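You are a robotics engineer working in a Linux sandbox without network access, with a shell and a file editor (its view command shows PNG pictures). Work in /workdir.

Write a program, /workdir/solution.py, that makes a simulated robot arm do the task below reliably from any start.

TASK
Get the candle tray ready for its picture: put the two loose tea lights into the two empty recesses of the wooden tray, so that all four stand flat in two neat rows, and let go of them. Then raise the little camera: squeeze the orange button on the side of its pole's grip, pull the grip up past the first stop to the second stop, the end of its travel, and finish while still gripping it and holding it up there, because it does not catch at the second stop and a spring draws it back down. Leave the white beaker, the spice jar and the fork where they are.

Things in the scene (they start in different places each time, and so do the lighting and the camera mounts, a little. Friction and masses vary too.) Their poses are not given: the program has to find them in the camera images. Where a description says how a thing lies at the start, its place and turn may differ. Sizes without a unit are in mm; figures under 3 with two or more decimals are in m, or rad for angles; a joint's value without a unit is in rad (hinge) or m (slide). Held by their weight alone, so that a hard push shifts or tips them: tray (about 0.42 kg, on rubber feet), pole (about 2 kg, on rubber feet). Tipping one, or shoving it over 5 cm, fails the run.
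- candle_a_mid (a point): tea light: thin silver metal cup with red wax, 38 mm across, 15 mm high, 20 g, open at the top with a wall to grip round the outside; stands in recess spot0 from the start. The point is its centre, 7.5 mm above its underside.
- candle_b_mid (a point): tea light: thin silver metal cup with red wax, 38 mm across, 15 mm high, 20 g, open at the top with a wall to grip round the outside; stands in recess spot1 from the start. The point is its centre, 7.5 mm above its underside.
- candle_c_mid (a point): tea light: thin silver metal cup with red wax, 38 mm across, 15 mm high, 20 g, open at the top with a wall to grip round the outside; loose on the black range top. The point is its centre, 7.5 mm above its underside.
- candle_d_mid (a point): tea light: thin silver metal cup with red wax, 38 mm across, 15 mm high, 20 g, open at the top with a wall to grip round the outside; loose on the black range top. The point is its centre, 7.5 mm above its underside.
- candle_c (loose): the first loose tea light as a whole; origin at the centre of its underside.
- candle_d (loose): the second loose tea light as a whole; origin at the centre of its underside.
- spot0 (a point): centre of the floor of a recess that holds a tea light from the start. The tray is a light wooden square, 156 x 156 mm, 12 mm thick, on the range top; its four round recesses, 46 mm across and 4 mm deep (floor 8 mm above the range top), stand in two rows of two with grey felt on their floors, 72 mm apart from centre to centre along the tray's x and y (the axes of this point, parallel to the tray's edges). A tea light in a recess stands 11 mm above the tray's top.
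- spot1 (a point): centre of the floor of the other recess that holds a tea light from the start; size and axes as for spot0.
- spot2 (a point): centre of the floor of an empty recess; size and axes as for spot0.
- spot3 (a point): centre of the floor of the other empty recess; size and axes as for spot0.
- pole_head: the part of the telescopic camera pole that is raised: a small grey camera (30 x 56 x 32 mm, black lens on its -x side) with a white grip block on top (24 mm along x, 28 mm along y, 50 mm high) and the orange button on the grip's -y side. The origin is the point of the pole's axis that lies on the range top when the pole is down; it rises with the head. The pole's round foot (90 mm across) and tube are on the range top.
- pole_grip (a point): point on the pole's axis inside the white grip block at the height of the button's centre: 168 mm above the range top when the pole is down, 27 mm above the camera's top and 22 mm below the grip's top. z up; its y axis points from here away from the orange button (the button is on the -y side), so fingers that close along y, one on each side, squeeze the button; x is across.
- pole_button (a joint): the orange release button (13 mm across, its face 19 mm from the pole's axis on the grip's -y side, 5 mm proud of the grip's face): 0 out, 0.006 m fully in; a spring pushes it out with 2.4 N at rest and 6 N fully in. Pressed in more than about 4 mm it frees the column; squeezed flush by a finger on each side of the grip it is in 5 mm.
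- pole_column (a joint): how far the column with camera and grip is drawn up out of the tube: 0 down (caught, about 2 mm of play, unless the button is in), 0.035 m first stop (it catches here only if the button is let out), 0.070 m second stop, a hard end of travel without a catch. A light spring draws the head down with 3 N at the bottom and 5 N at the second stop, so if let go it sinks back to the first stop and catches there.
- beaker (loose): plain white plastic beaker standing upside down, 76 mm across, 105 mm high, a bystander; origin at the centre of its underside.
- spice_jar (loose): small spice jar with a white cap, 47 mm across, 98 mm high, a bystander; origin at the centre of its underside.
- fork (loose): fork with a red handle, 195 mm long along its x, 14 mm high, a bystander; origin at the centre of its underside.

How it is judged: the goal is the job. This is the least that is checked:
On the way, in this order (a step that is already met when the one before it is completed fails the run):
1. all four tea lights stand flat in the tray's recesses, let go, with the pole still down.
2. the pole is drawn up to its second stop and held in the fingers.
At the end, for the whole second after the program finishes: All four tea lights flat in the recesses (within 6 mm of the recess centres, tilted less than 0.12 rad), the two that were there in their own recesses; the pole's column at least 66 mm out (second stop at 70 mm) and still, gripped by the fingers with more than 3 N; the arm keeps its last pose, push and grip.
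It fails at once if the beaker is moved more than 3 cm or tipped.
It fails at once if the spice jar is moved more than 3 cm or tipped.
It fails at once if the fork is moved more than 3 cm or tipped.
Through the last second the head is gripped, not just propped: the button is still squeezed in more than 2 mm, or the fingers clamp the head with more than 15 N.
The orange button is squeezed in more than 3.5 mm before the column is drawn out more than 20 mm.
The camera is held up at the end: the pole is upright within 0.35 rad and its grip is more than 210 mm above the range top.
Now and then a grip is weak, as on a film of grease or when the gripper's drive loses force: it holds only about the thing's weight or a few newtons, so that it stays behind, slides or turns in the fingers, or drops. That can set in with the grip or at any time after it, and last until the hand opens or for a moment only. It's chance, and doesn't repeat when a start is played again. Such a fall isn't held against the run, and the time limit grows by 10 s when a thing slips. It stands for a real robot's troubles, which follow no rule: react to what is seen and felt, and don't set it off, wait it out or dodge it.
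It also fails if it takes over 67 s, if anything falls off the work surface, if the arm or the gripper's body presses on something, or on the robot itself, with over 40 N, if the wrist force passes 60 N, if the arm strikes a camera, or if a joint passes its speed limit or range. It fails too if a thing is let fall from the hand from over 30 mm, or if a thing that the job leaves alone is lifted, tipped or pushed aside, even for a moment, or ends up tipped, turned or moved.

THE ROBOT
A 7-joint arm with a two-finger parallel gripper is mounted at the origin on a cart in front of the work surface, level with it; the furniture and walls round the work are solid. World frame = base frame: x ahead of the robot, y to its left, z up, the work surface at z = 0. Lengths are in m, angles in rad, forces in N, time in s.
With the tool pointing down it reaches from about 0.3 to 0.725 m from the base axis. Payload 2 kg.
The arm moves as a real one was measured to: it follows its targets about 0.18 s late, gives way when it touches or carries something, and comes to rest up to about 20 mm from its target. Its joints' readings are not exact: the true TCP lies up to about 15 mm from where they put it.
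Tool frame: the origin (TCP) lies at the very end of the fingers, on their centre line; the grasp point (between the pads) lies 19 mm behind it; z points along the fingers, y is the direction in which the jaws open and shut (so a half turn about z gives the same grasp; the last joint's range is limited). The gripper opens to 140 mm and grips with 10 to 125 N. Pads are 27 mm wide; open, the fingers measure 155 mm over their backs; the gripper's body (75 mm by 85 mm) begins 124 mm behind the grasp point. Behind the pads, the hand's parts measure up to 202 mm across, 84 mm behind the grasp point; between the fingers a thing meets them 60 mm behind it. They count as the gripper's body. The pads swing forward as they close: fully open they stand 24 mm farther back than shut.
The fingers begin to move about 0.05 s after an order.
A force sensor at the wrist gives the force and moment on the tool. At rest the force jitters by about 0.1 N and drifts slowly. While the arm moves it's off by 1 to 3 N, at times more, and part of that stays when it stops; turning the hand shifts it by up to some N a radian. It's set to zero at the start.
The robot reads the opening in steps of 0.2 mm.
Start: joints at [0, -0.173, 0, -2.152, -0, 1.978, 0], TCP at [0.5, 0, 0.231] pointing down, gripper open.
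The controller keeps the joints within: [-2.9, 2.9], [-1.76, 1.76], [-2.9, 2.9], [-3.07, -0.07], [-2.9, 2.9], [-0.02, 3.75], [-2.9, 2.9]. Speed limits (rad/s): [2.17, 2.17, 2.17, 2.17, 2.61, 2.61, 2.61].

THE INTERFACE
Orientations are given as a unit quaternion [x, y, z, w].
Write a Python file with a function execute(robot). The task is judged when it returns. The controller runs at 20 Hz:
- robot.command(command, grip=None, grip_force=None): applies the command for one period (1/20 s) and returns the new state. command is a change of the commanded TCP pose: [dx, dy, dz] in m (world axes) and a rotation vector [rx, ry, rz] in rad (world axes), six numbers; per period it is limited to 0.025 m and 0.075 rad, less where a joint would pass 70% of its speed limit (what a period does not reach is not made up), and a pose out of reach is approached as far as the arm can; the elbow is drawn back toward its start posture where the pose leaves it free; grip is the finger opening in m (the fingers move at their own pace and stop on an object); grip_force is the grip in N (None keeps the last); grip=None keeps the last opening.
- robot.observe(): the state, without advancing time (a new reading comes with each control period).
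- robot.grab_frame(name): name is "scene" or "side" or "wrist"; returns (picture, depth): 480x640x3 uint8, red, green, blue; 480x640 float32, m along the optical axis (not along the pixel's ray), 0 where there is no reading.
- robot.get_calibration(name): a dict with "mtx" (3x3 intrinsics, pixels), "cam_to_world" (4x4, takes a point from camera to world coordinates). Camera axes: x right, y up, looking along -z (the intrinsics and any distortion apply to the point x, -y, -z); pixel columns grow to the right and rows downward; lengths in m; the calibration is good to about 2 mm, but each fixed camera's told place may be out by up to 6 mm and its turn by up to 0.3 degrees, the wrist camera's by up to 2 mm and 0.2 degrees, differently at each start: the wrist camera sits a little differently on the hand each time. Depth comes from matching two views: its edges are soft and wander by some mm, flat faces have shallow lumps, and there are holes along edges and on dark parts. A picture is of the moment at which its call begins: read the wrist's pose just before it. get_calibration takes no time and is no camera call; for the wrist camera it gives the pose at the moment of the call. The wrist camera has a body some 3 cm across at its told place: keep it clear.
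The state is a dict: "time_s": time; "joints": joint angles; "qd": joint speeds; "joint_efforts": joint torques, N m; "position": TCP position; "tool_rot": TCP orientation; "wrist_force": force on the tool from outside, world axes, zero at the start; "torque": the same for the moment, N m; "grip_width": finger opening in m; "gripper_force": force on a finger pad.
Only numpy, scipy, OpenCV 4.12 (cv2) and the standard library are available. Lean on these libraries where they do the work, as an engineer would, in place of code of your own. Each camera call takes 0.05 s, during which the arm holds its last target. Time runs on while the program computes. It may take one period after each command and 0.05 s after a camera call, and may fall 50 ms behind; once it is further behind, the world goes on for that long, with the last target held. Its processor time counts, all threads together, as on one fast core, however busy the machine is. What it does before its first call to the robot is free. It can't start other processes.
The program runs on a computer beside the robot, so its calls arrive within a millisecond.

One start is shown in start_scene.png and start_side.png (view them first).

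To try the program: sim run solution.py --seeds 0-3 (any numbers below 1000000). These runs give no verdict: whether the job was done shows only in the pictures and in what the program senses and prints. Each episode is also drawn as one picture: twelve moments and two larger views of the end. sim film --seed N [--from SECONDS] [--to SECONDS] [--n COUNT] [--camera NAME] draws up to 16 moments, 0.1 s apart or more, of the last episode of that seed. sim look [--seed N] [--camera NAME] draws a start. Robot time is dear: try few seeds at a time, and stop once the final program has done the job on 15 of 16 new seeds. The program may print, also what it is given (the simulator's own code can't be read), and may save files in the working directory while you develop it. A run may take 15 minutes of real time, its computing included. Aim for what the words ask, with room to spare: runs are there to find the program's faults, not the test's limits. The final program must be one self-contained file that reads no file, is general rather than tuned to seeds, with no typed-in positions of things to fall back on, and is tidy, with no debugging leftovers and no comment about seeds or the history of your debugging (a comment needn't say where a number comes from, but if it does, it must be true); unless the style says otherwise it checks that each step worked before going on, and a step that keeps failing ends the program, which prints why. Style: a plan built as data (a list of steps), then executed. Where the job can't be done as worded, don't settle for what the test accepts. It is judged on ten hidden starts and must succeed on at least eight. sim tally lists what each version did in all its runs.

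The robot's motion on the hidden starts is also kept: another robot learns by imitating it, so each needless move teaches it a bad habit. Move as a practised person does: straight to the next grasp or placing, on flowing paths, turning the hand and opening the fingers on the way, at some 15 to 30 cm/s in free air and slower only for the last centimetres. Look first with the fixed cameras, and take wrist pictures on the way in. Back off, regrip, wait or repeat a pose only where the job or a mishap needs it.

View /workdir/start_scene.png

View /workdir/start_side.png

```bash
cd /workdir; ls -la; sim --help; sim run --help; sim look --help; sim film --help; nproc; python3 -V; python3 -c "import numpy, scipy, cv2; print(numpy.__version__, scipy.__version__, cv2.__version__)"
```

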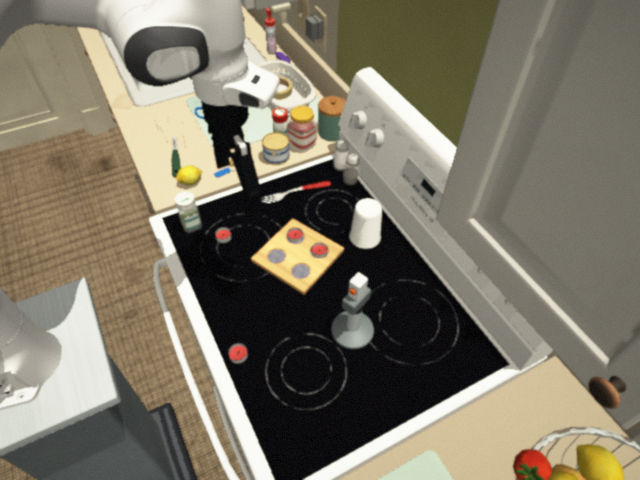

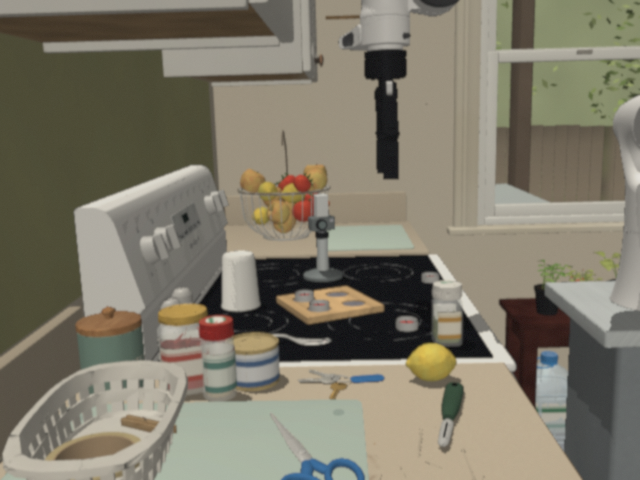

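```text
total 864
drwxr-xr-x  3 agent agent   4096 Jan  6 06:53 .
drwxr-xr-x 23 root  root    4096 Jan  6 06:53 ..
drwxr-xr-x  2 agent agent   4096 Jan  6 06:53 pics
-rw-r--r--  1 agent agent 507965 Jan  1  1970 start_scene.png
-rw-r--r--  1 agent agent 359113 Jan  1  1970 start_side.png
usage: sim [-h] {run,look,film,tally} ...

positional arguments:
  {run,look,film,tally}

options:
  -h, --help            show this help message and exit
usage: sim run [-h] [--seeds SEEDS] [--film] program

positional arguments:
  program

options:
  -h, --help     show this help message and exit
  --seeds SEEDS
  --film
usage: sim look [-h] [--seed SEED] [--camera CAMERA]

options:
  -h, --help       show this help message and exit
  --seed SEED
  --camera CAMERA
usage: sim film [-h] [--seed SEED] [--from START] [--to STOP] [--n N]
                [--camera CAMERA]

options:
  -h, --help       show this help message and exit
  --seed SEED
  --from START
  --to STOP
  --n N
  --camera CAMERA
4
Python 3.13.15
2.3.5 1.16.1 4.12.0
```

```bash
cd /workdir; mkdir -p data; cat > probe.py <<'E'
import numpy as np, pickle, time, os
def execute(robot):
    d={}
    d['state']=robot.observe()
    for n in ('scene','side','wrist'):
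        c=robot.get_calibration(n)
        d[n]=(robot.grab_frame(n),c)
    print(d['state'])
    for n in ('scene','side','wrist'): print(n,d[n][1])
    k=len(os.listdir('/workdir/data'))
    pickle.dump(d,open('/workdir/data/p%d.pkl'%k,'wb'))
E
sim run probe.py --seeds 0-1; ls data pics; sim look --seed 2; sim look --seed 3 --camera wrist; sim tally
```

```text
seed 0: ran (1.45 s)
  peaks (forces smoothed over 0.04 s; joint_speed as a share of its limit): {'wrist_N': 0.04, 'joint_speed': 0.0}
  printed:
    {'time_s': 0.0, 'joints': array([-1.69741337e-05, -1.71068124e-01,  3.24096837e-05, -2.15119519e+00,
           -5.32370877e-08,  1.97842051e+00,  3.18953739e-05]), 'qd': array([-8.98033269e-04, -2.01884188e-04, -7.54935050e-04, -1.06544459e-04,
            5.55777209e-04,  1.51046249e-03,  7.37846049e-05]), 'joint_efforts': array([-4.47141684e-03, -2.58714420e+01, -2.10539679e-01,  2.40346889e+01,
            6.65512037e-01,  2.60088250e+00, -5.24857246e-02]), 'position': array([5.00014015e-01, 6.89937340e-06, 2.30270433e-01]), 'tool_rot': array([ 9.99999636e-01, -8.45822350e-06, -8.53280360e-04,  2.80304990e-06]), 'wrist_force': array([0., 0., 0.]), 'torque': array([-0.00146044, -0.00094466, -0.00219673]), 'gripper_force': 0.0, 'grip_width': 0.13997700000000002}
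    scene {'mtx': array([[495.04926017,   0.        , 317.05300157],
           [  0.        , 495.04926017, 238.18873496],
           [  0.        ,   0.        ,   1.        ]]), 'cam_to_world': array([[ 0.90541289,  0.34197293, -0.25155917,  0.33196651],
           [-0.42397227,  0.69795345, -0.57715552, -0.69182688],
           [-0.02179498,  0.62921816,  0.77692309,  0.91933528],
           [ 0.        ,  0.        ,  0.        ,  1.        ]])}
    side {'mtx': array([[650.72075664,   0.        , 325.5389819 ],
           [  0.        , 650.72075664, 239.13680785],
           [  0.        ,   0.        ,   1.        ]]), 'cam_to_world': array([[-0.99987813, -0.01213899, -0.00981644,  0.58848   ],
           [-0.00755323, -0.17413864,  0.98469218,  1.21673426],
           [-0.01366259,  0.98464632,  0.17402572,  0.35231222],
           [ 0.        ,  0.        ,  0.        ,  1.        ]])}
    wrist {'mtx': array([[418.20911266,   0.        , 319.27910982],
           [  0.        , 418.20911266, 246.88038698],
           [  0.        ,   0.        ,   1.        ]]), 'cam_to_world': array([[-7.76189610e-04, -9.69711254e-01, -2.44252904e-01,
             4.18191232e-01],
           [ 9.99999693e-01, -7.27232530e-04, -2.90616006e-04,
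             2.14796316e-02],
           [ 1.04184955e-04, -2.44253055e-01,  9.69711521e-01,
             4.54462818e-01],
           [ 0.00000000e+00,  0.00000000e+00,  0.00000000e+00,
             1.00000000e+00]])}
seed 1: ran (1.45 s)
  peaks (forces smoothed over 0.04 s; joint_speed as a share of its limit): {'wrist_N': 0.04, 'joint_speed': 0.0}
  printed:
    {'time_s': 0.0, 'joints': array([ 3.46906011e-06, -1.71049389e-01,  3.89983355e-06, -2.15121554e+00,
            5.72171392e-06,  1.97847458e+00, -8.51209159e-06]), 'qd': array([-0.00076349,  0.00013981,  0.00100045,  0.00068941,  0.00067127,
            0.00081208,  0.00033738]), 'joint_efforts': array([-3.81597768e-03, -2.58665649e+01, -2.08195084e-01,  2.40404945e+01,
            6.69856487e-01,  2.60275564e+00, -5.25620868e-02]), 'position': array([5.00022358e-01, 5.23134348e-06, 2.30256176e-01]), 'tool_rot': array([ 9.99999642e-01,  6.77526285e-06, -8.45785787e-04, -2.29403136e-06]), 'wrist_force': array([0., 0., 0.]), 'torque': array([ 0.00216775, -0.00495972,  0.00146738]), 'gripper_force': 0.0, 'grip_width': 0.13997700000000002}
    scene {'mtx': array([[495.04926017,   0.        , 317.05300157],
           [  0.        , 495.04926017, 238.18873496],
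           [  0.        ,   0.        ,   1.        ]]), 'cam_to_world': array([[ 0.90404944,  0.33116675, -0.27022805,  0.34813761],
           [-0.42742485,  0.69805157, -0.57448412, -0.67344204],
           [-0.00161693,  0.63486423,  0.77262203,  0.92200443],
           [ 0.        ,  0.        ,  0.        ,  1.        ]])}
    side {'mtx': array([[650.72075664,   0.        , 325.5389819 ],
           [  0.        , 650.72075664, 239.13680785],
           [  0.        ,   0.        ,   1.        ]]), 'cam_to_world': array([[-0.99992761, -0.0098201 ,  0.00695331,  0.60606231],
           [ 0.00874336, -0.19597757,  0.9805694 ,  1.22172586],
           [-0.0082666 ,  0.98055921,  0.19604924,  0.37551479],
           [ 0.        ,  0.        ,  0.        ,  1.        ]])}
    wrist {'mtx': array([[418.20911266,   0.        , 319.27910982],
           [  0.        , 418.20911266, 246.88038698],
           [  0.        ,   0.        ,   1.        ]]), 'cam_to_world': array([[-7.76189610e-04, -9.69711254e-01, -2.44252904e-01,
             4.18191272e-01],
           [ 9.99999693e-01, -7.27232530e-04, -2.90616006e-04,
             2.14800193e-02],
           [ 1.04184955e-04, -2.44253055e-01,  9.69711521e-01,
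             4.54463014e-01],
           [ 0.00000000e+00,  0.00000000e+00,  0.00000000e+00,
             1.00000000e+00]])}
2 run
data:
p0.pkl
p1.pkl

pics:
picture: /workdir/pics/look_1.png
picture: /workdir/pics/look_2.png
version 1, probe.py: 2 runs, on seeds 0-1; peak wrist force 0 N, highest fall 0 mm, largest shift of a thing to be left alone 0 mm
The program as it stands hasn't run.
```

View /workdir/pics/look_1.png

View /workdir/pics/look_2.png

```bash
cd /workdir; cat > show.py <<'E'
import pickle,sys,numpy as np,cv2
rows=[]
for f in sys.argv[1:]:
    d=pickle.load(open(f,'rb'))
    r1=[];r2=[]
    for n in ('scene','side','wrist'):
        (im,dp),c=d[n]
        r1.append(im[...,::-1])
        K=c['mtx'];T=c['cam_to_world']
        v,u=np.mgrid[:480,:640]
        P=np.stack([(u-K[0,2])/K[0,0]*dp,-(v-K[1,2])/K[1,1]*dp,-dp],-1)@T[:3,:3].T+T[:3,3]
        z=cv2.applyColorMap(np.clip((P[...,2]+.02)/.08*255,0,255).astype(np.uint8),cv2.COLORMAP_JET)
        z[dp==0]=0
        r2.append(z)
    rows+= [np.hstack(r1),np.hstack(r2)]
cv2.imwrite('v.png',np.vstack(rows))
E
python3 show.py data/p0.pkl data/p1.pkl
```

View /workdir/v.png

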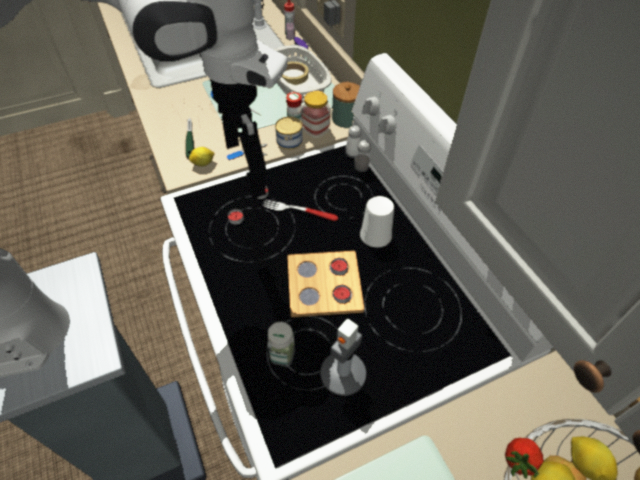

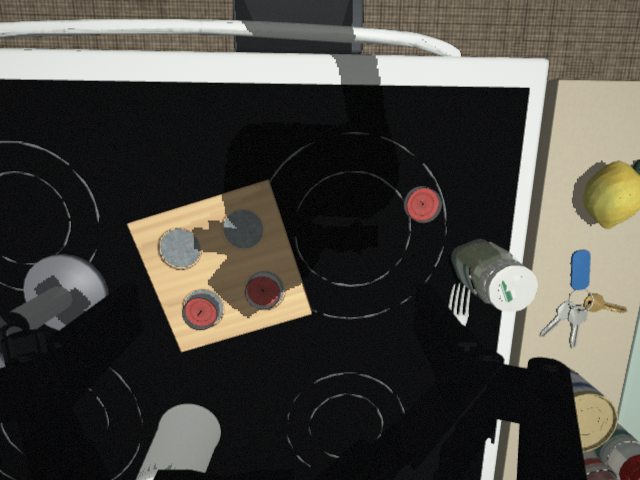

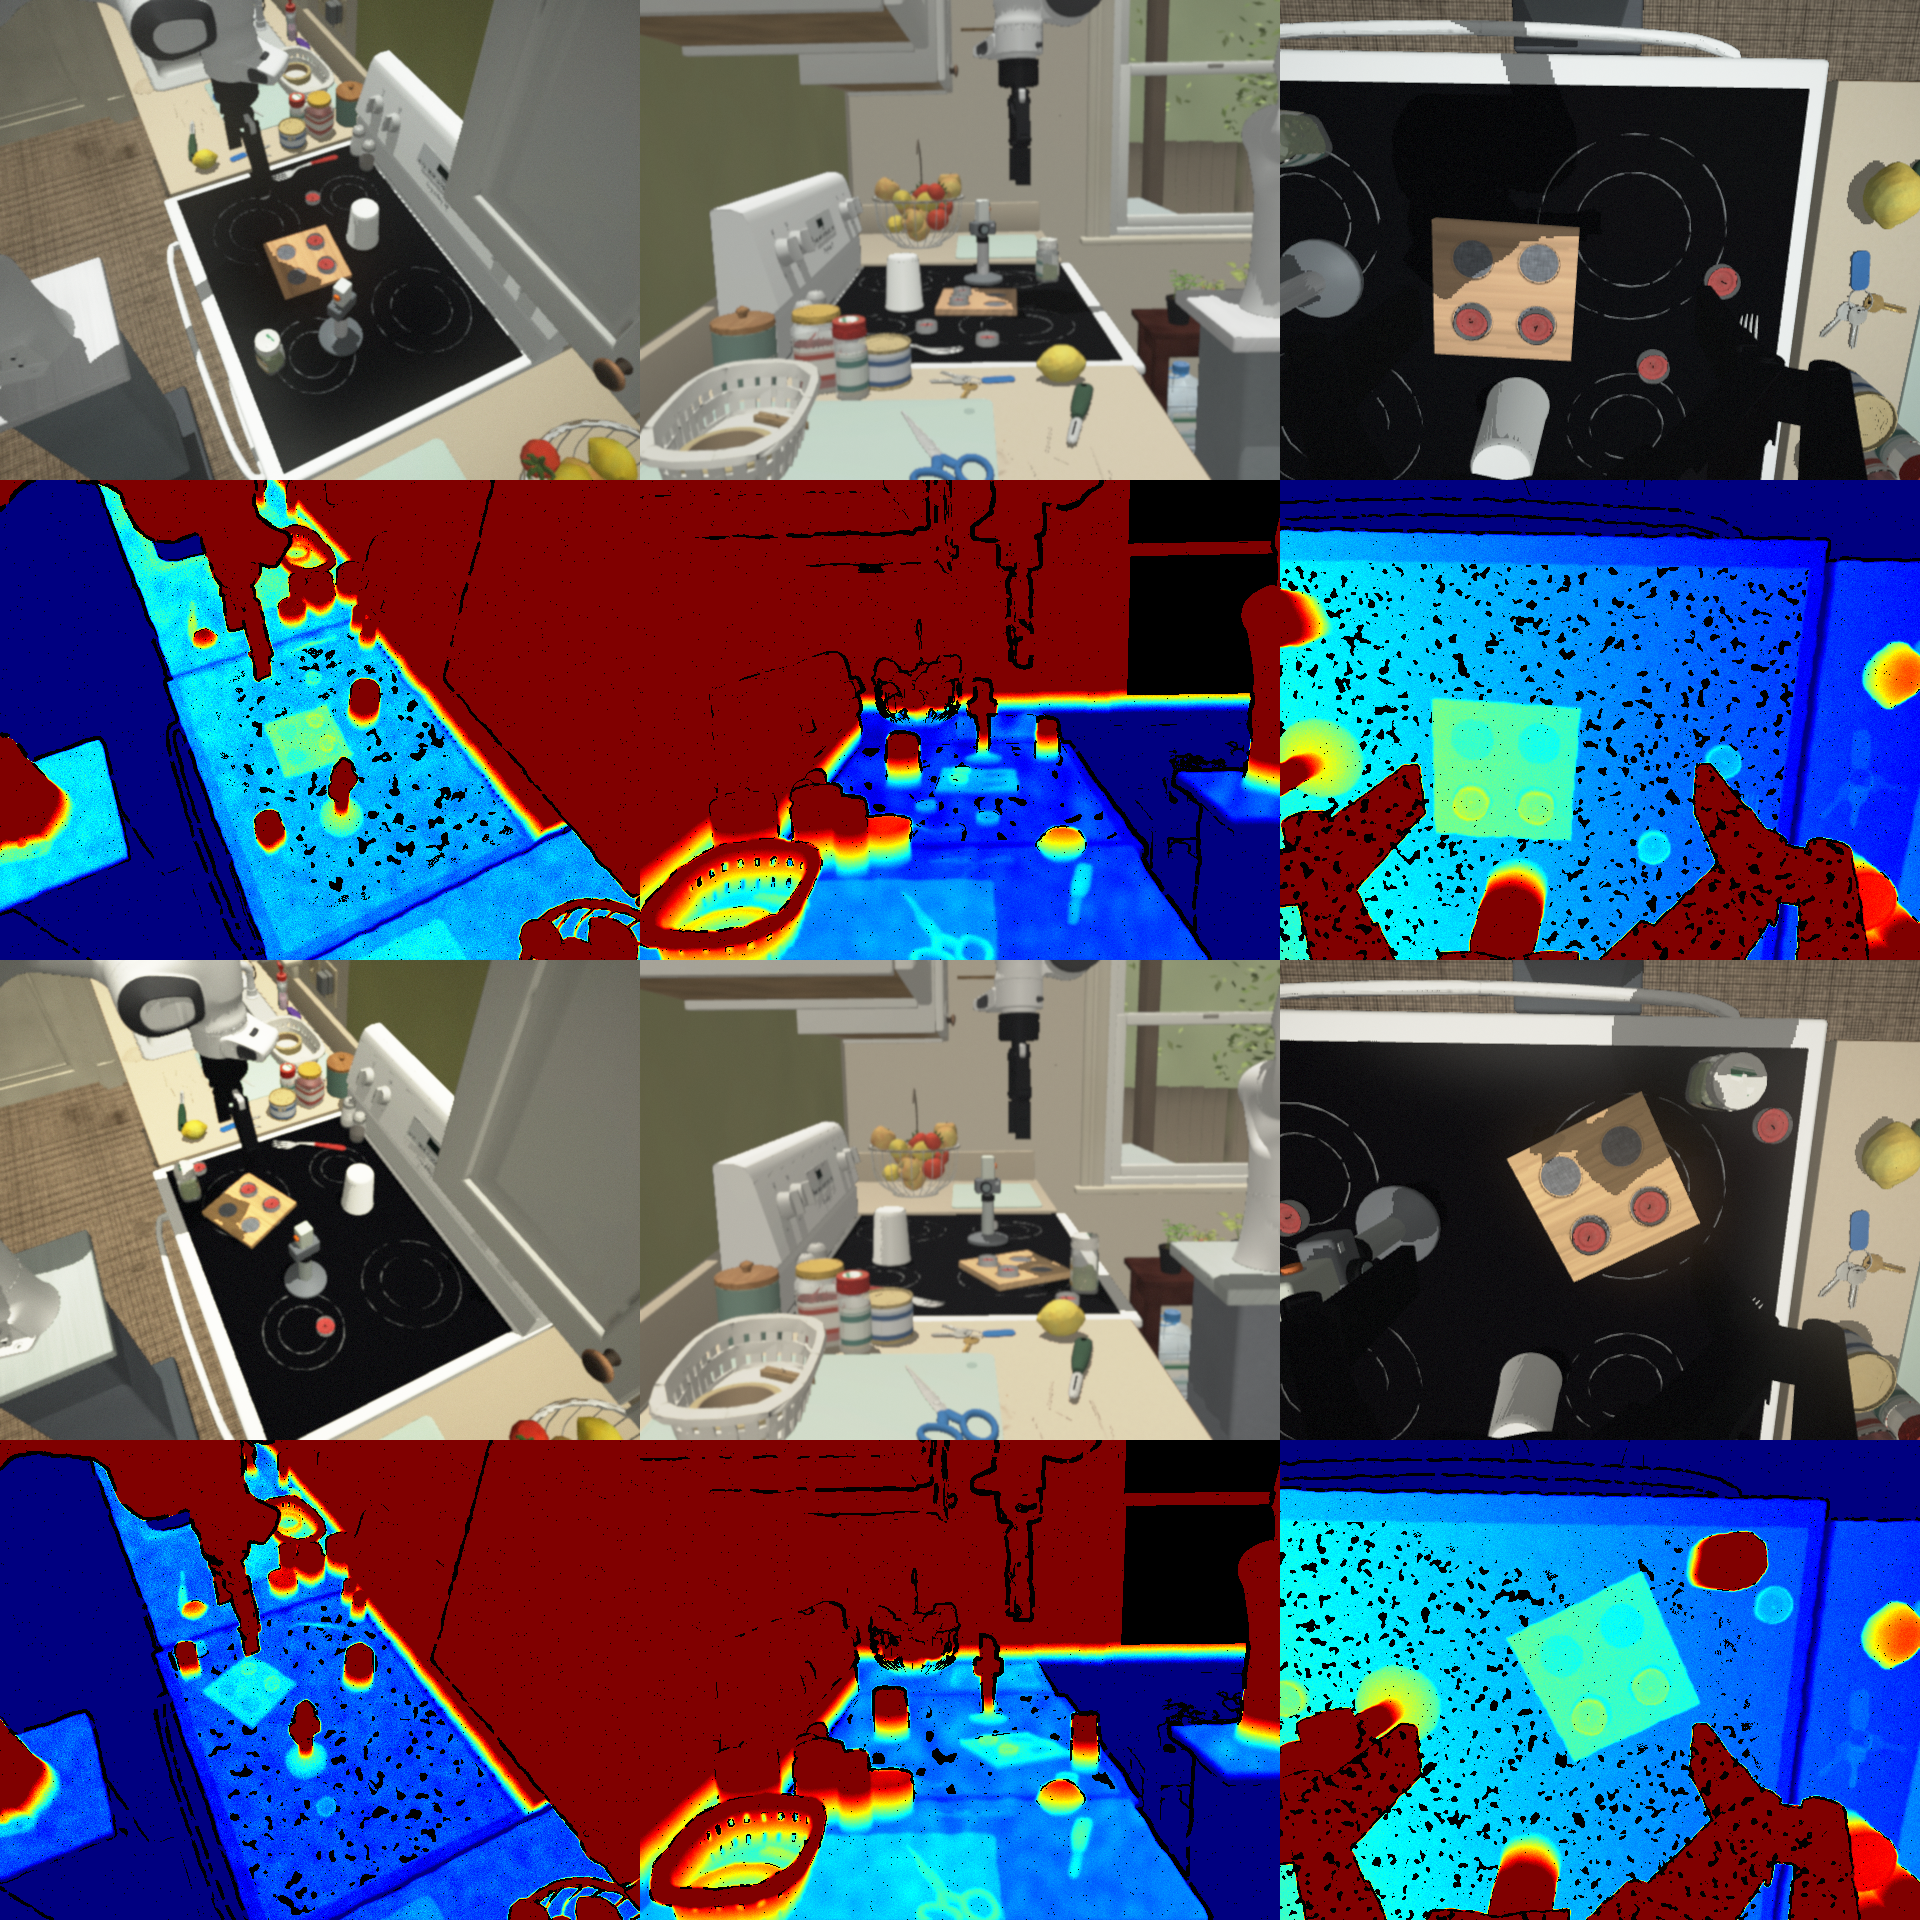

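```bash
cd /workdir; sed -i '/print/d' probe.py; sed -i "s/k=len(os.listdir('\/workdir\/data'))/k=time.time_ns()/" probe.py; sim run probe.py --seeds 2-13 | tail -3; ls data; cat > ortho.py <<'E'
import pickle,glob,numpy as np,cv2
def cloud(dp,c):
    K=c['mtx'];T=c['cam_to_world']
    v,u=np.mgrid[:480,:640]
    return np.stack([(u-K[0,2])/K[0,0]*dp,-(v-K[1,2])/K[1,1]*dp,-dp],-1)@T[:3,:3].T+T[:3,3]
tiles=[]
for f in sorted(glob.glob('data/p*.pkl'),key=lambda s:int(s[6:-4])):
    d=pickle.load(open(f,'rb'))
    out=f[:12]
    for n in ('scene','side','wrist'):
        (im,dp),c=d[n]
        P=cloud(dp,c)
        m=(dp>0)&(im.max(-1)<60)&(abs(P[...,2])<.035)&(abs(P[...,1])<.3)&(P[...,0]>.35)&(P[...,0]<.75)
        Q=P[m]
        for i in range(4):
            A=np.c_[Q[:,0]-.5,Q[:,1],np.ones(len(Q))];w=np.linalg.lstsq(A,Q[:,2],rcond=None)[0];r=Q[:,2]-A@w;Q=Q[abs(r)<2.5*r.std()]
        out+=' %s %s sd %.1f'%(n,np.round(w*1000,1),r.std()*1e3)
    print(out)
    (im,dp),c=d['scene'];K=c['mtx'];T=c['cam_to_world']
    X,Y=np.meshgrid(np.arange(.25,.9,.0015),np.arange(.45,-.45,-.0015))
    p=(np.stack([X,Y,0*X+.01],-1)-T[:3,3])@T[:3,:3]
    u=K[0,2]+K[0,0]*p[...,0]/-p[...,2];v=K[1,2]-K[1,1]*p[...,1]/-p[...,2]
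    t=cv2.remap(im[...,::-1],u.astype('f'),v.astype('f'),1)
    for x in np.arange(.3,.9,.1):
        for y in np.arange(-.4,.45,.1): cv2.circle(t,(int((x-.25)/.0015),int((.45-y)/.0015)),1,(0,255,0),-1)
    tiles.append(t)
while len(tiles)%5: tiles.append(0*t)
cv2.imwrite('v.png',np.vstack([np.hstack(tiles[i:i+5]) for i in range(0,len(tiles),5)]))
E
python3 ortho.py
```

View /workdir/v.png

```text
seed 13: ran (1.45 s)
  peaks (forces smoothed over 0.04 s; joint_speed as a share of its limit): {'wrist_N': 0.04, 'joint_speed': 0.0}
12 run
p0.pkl
p1.pkl
p1799218516525695078.pkl
p1799218516940630067.pkl
p1799218520086763801.pkl
p1799218520927202535.pkl
p1799218525822254674.pkl
p1799218526392918829.pkl
p1799218530451438608.pkl
p1799218531155732384.pkl
p1799218534539323262.pkl
p1799218535426691266.pkl
p1799218538441659597.pkl
p1799218538980240184.pkl
data/p0.pkl scene [-4.1  5.7  6.4] sd 1.9 side [-1.5  1.  -6.9] sd 1.6 wrist [  3.3 -28.8   1.9] sd 0.8
data/p1.pkl scene [ 2.   3.3 -3.6] sd 1.9 side [ 2.  -0.5 -0.3] sd 1.5 wrist [  3.6 -26.7   3.1] sd 0.8
data/p179921 scene [ 3.1 -3.8 -3.1] sd 1.9 side [ 0.8 -3.4  5.2] sd 1.4 wrist [  3.8 -27.5   1.9] sd 0.8
data/p179921 scene [ 2.2  4.8 -0.7] sd 2.0 side [  3.1   4.3 -10.1] sd 1.5 wrist [  2.7 -24.6   2.4] sd 0.8
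data/p179921 scene [ 0.2 -0.9 -0.2] sd 1.9 side [ 0.8  3.1 -1.4] sd 1.5 wrist [  2.6 -25.8  -0.1] sd 0.8
data/p179921 scene [-0.8 -1.   1.1] sd 2.0 side [-0.2  2.1 -7.4] sd 1.5 wrist [  3.7 -26.7   0.6] sd 0.8
data/p179921 scene [2.7 0.5 1.5] sd 2.0 side [ 5.1  1.9 -0.2] sd 1.5 wrist [  3.8 -27.1   1.8] sd 0.8
data/p179921 scene [ 0.1  1.8 -2.9] sd 1.9 side [ 2.4 -0.9 -0.2] sd 1.2 wrist [  4.8 -25.4   1.5] sd 0.8
data/p179921 scene [ 3.2 -2.4 -0.2] sd 2.0 side [-7.5  2.6  6.5] sd 1.5 wrist [  3.3 -24.3   2.7] sd 0.8
data/p179921 scene [2.4 4.  5. ] sd 1.9 side [  2.    4.6 -11.6] sd 1.6 wrist [  0.6 -25.4   2. ] sd 0.8
data/p179921 scene [1.9 1.8 3.6] sd 1.9 side [-5.3  3.5 -3.6] sd 1.3 wrist [  2.8 -27.7   0.7] sd 0.8
data/p179921 scene [-3.1 -0.6  0.9] sd 2.0 side [2.3 4.2 1.5] sd 1.5 wrist [  3.2 -23.4   1. ] sd 0.8
data/p179921 scene [ 3.6 -2.3 -2.8] sd 2.0 side [ 2.1 -0.8 -0.1] sd 1.5 wrist [  3.2 -27.7   2.6] sd 0.8
data/p179921 scene [ 3.1 -0.7 -2.4] sd 1.9 side [0.1 2.3 1.3] sd 1.7 wrist [  0.6 -24.4   1.5] sd 0.8
```

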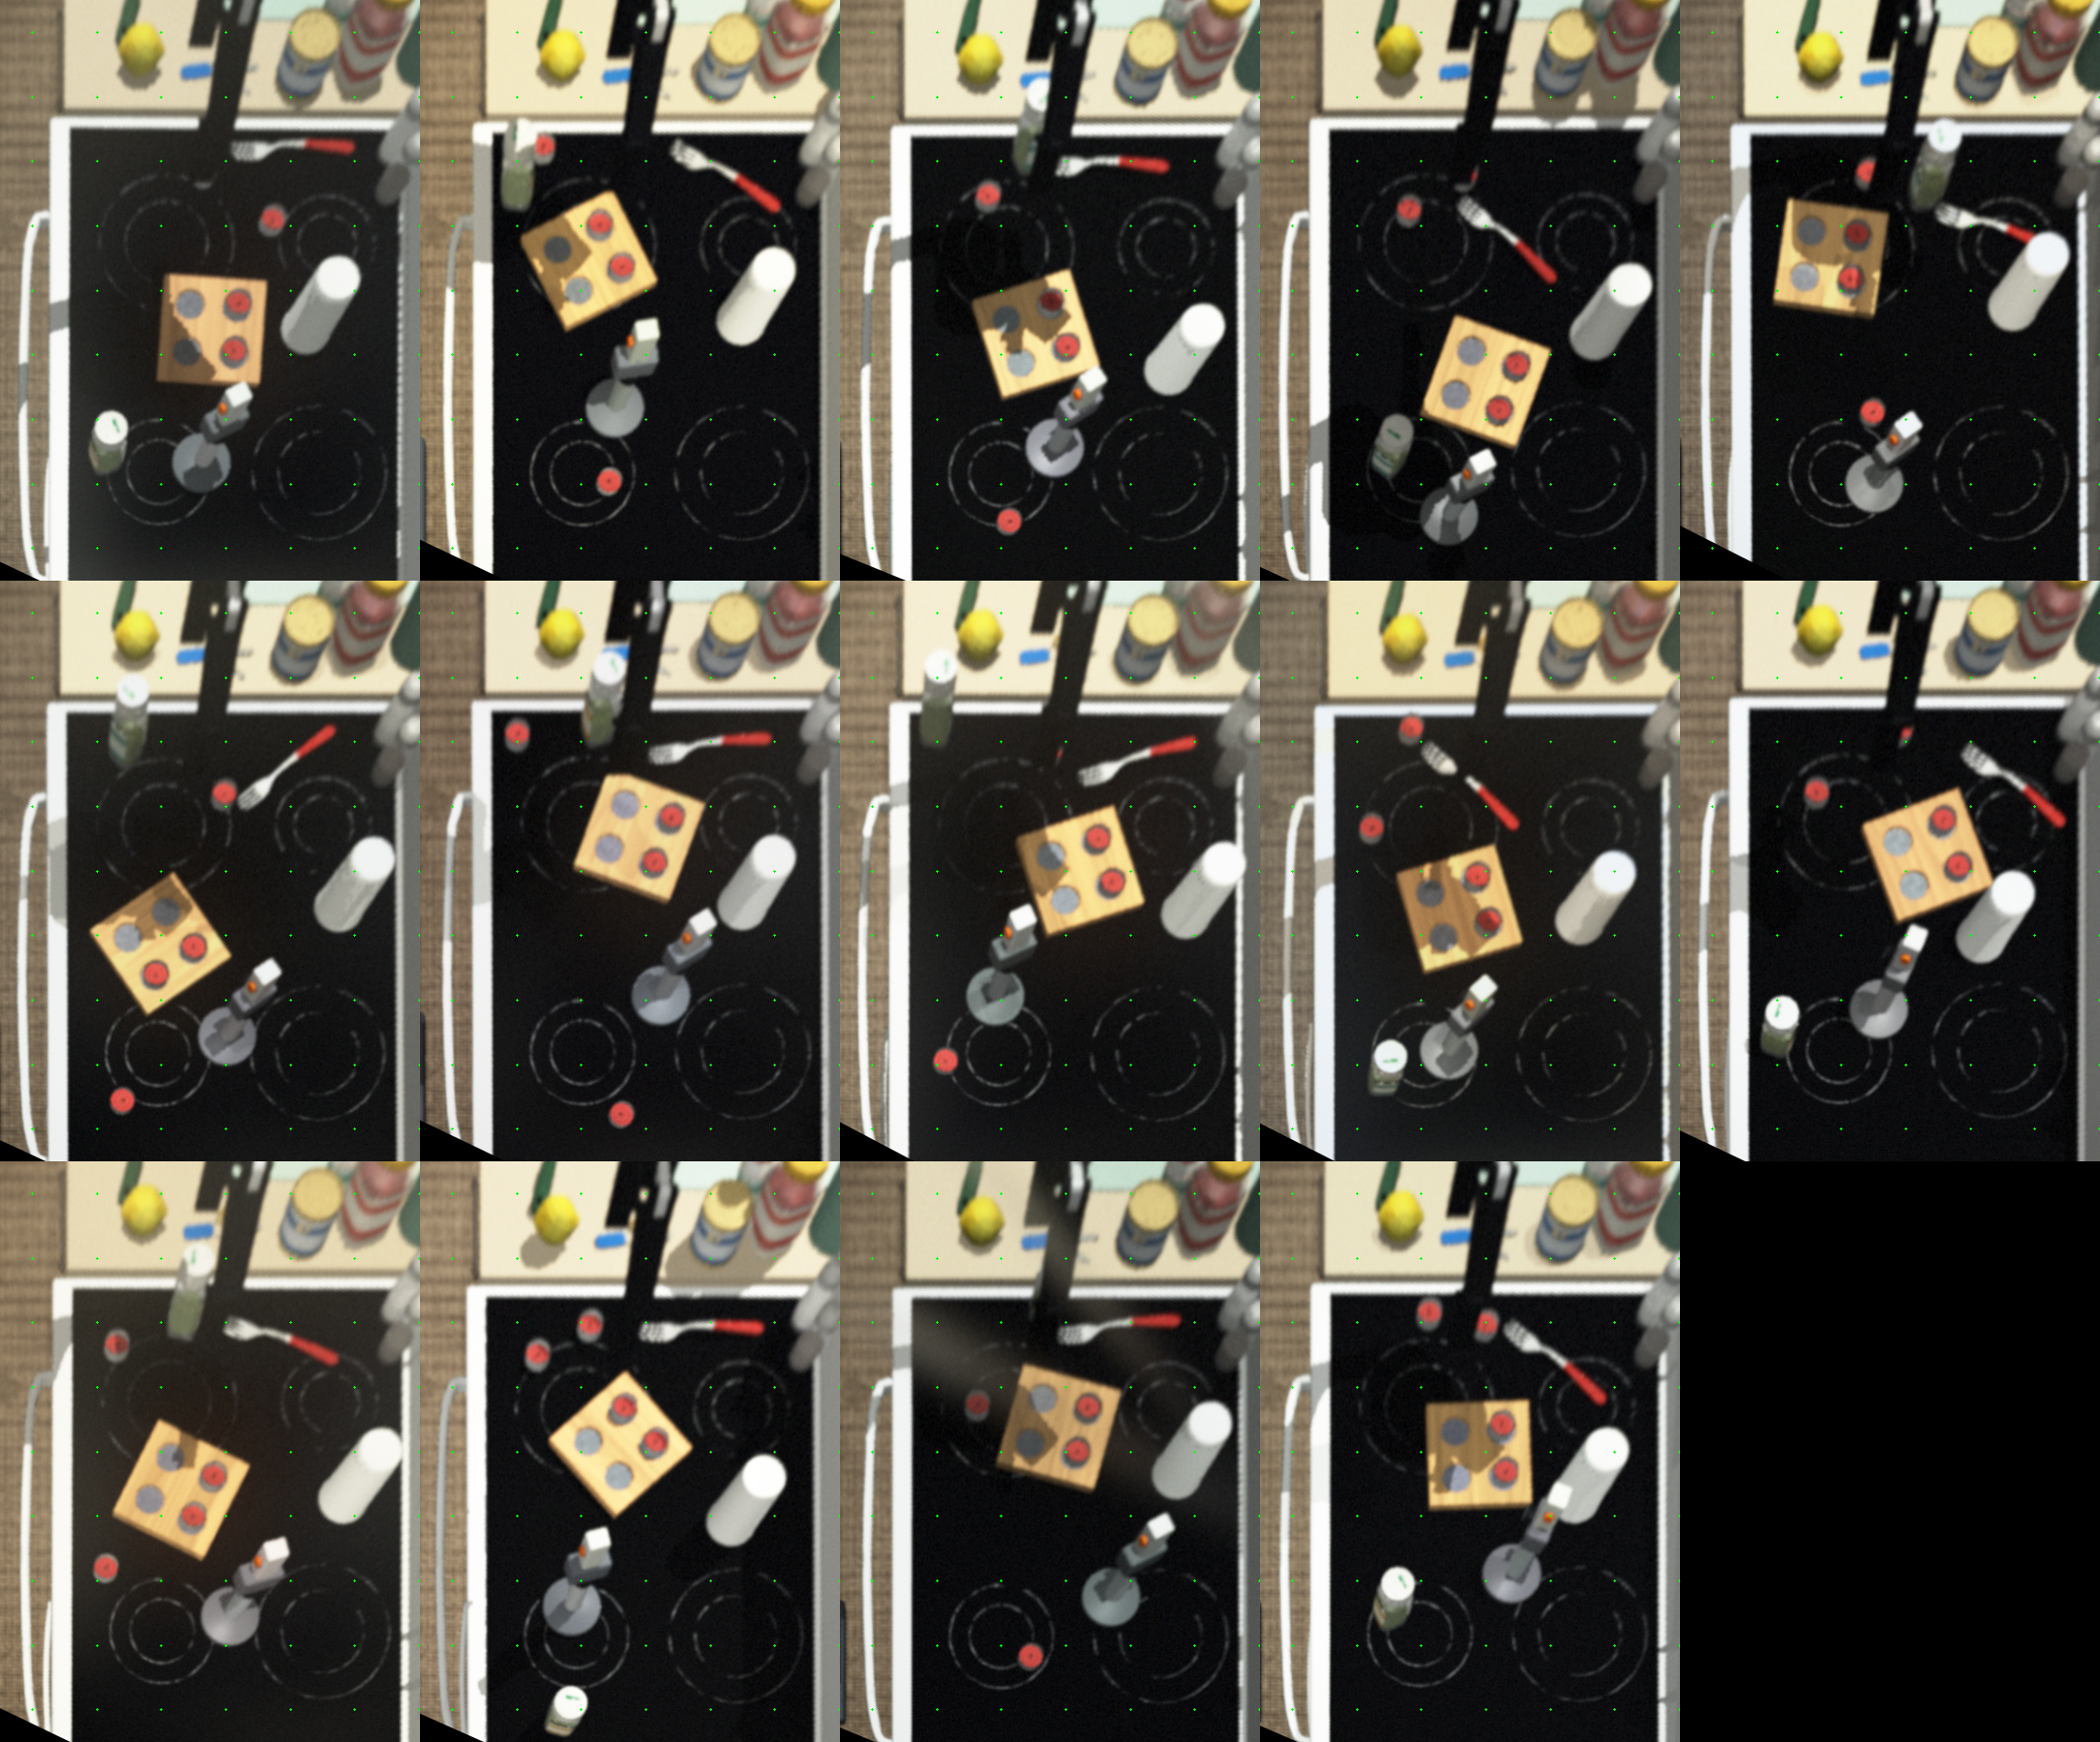

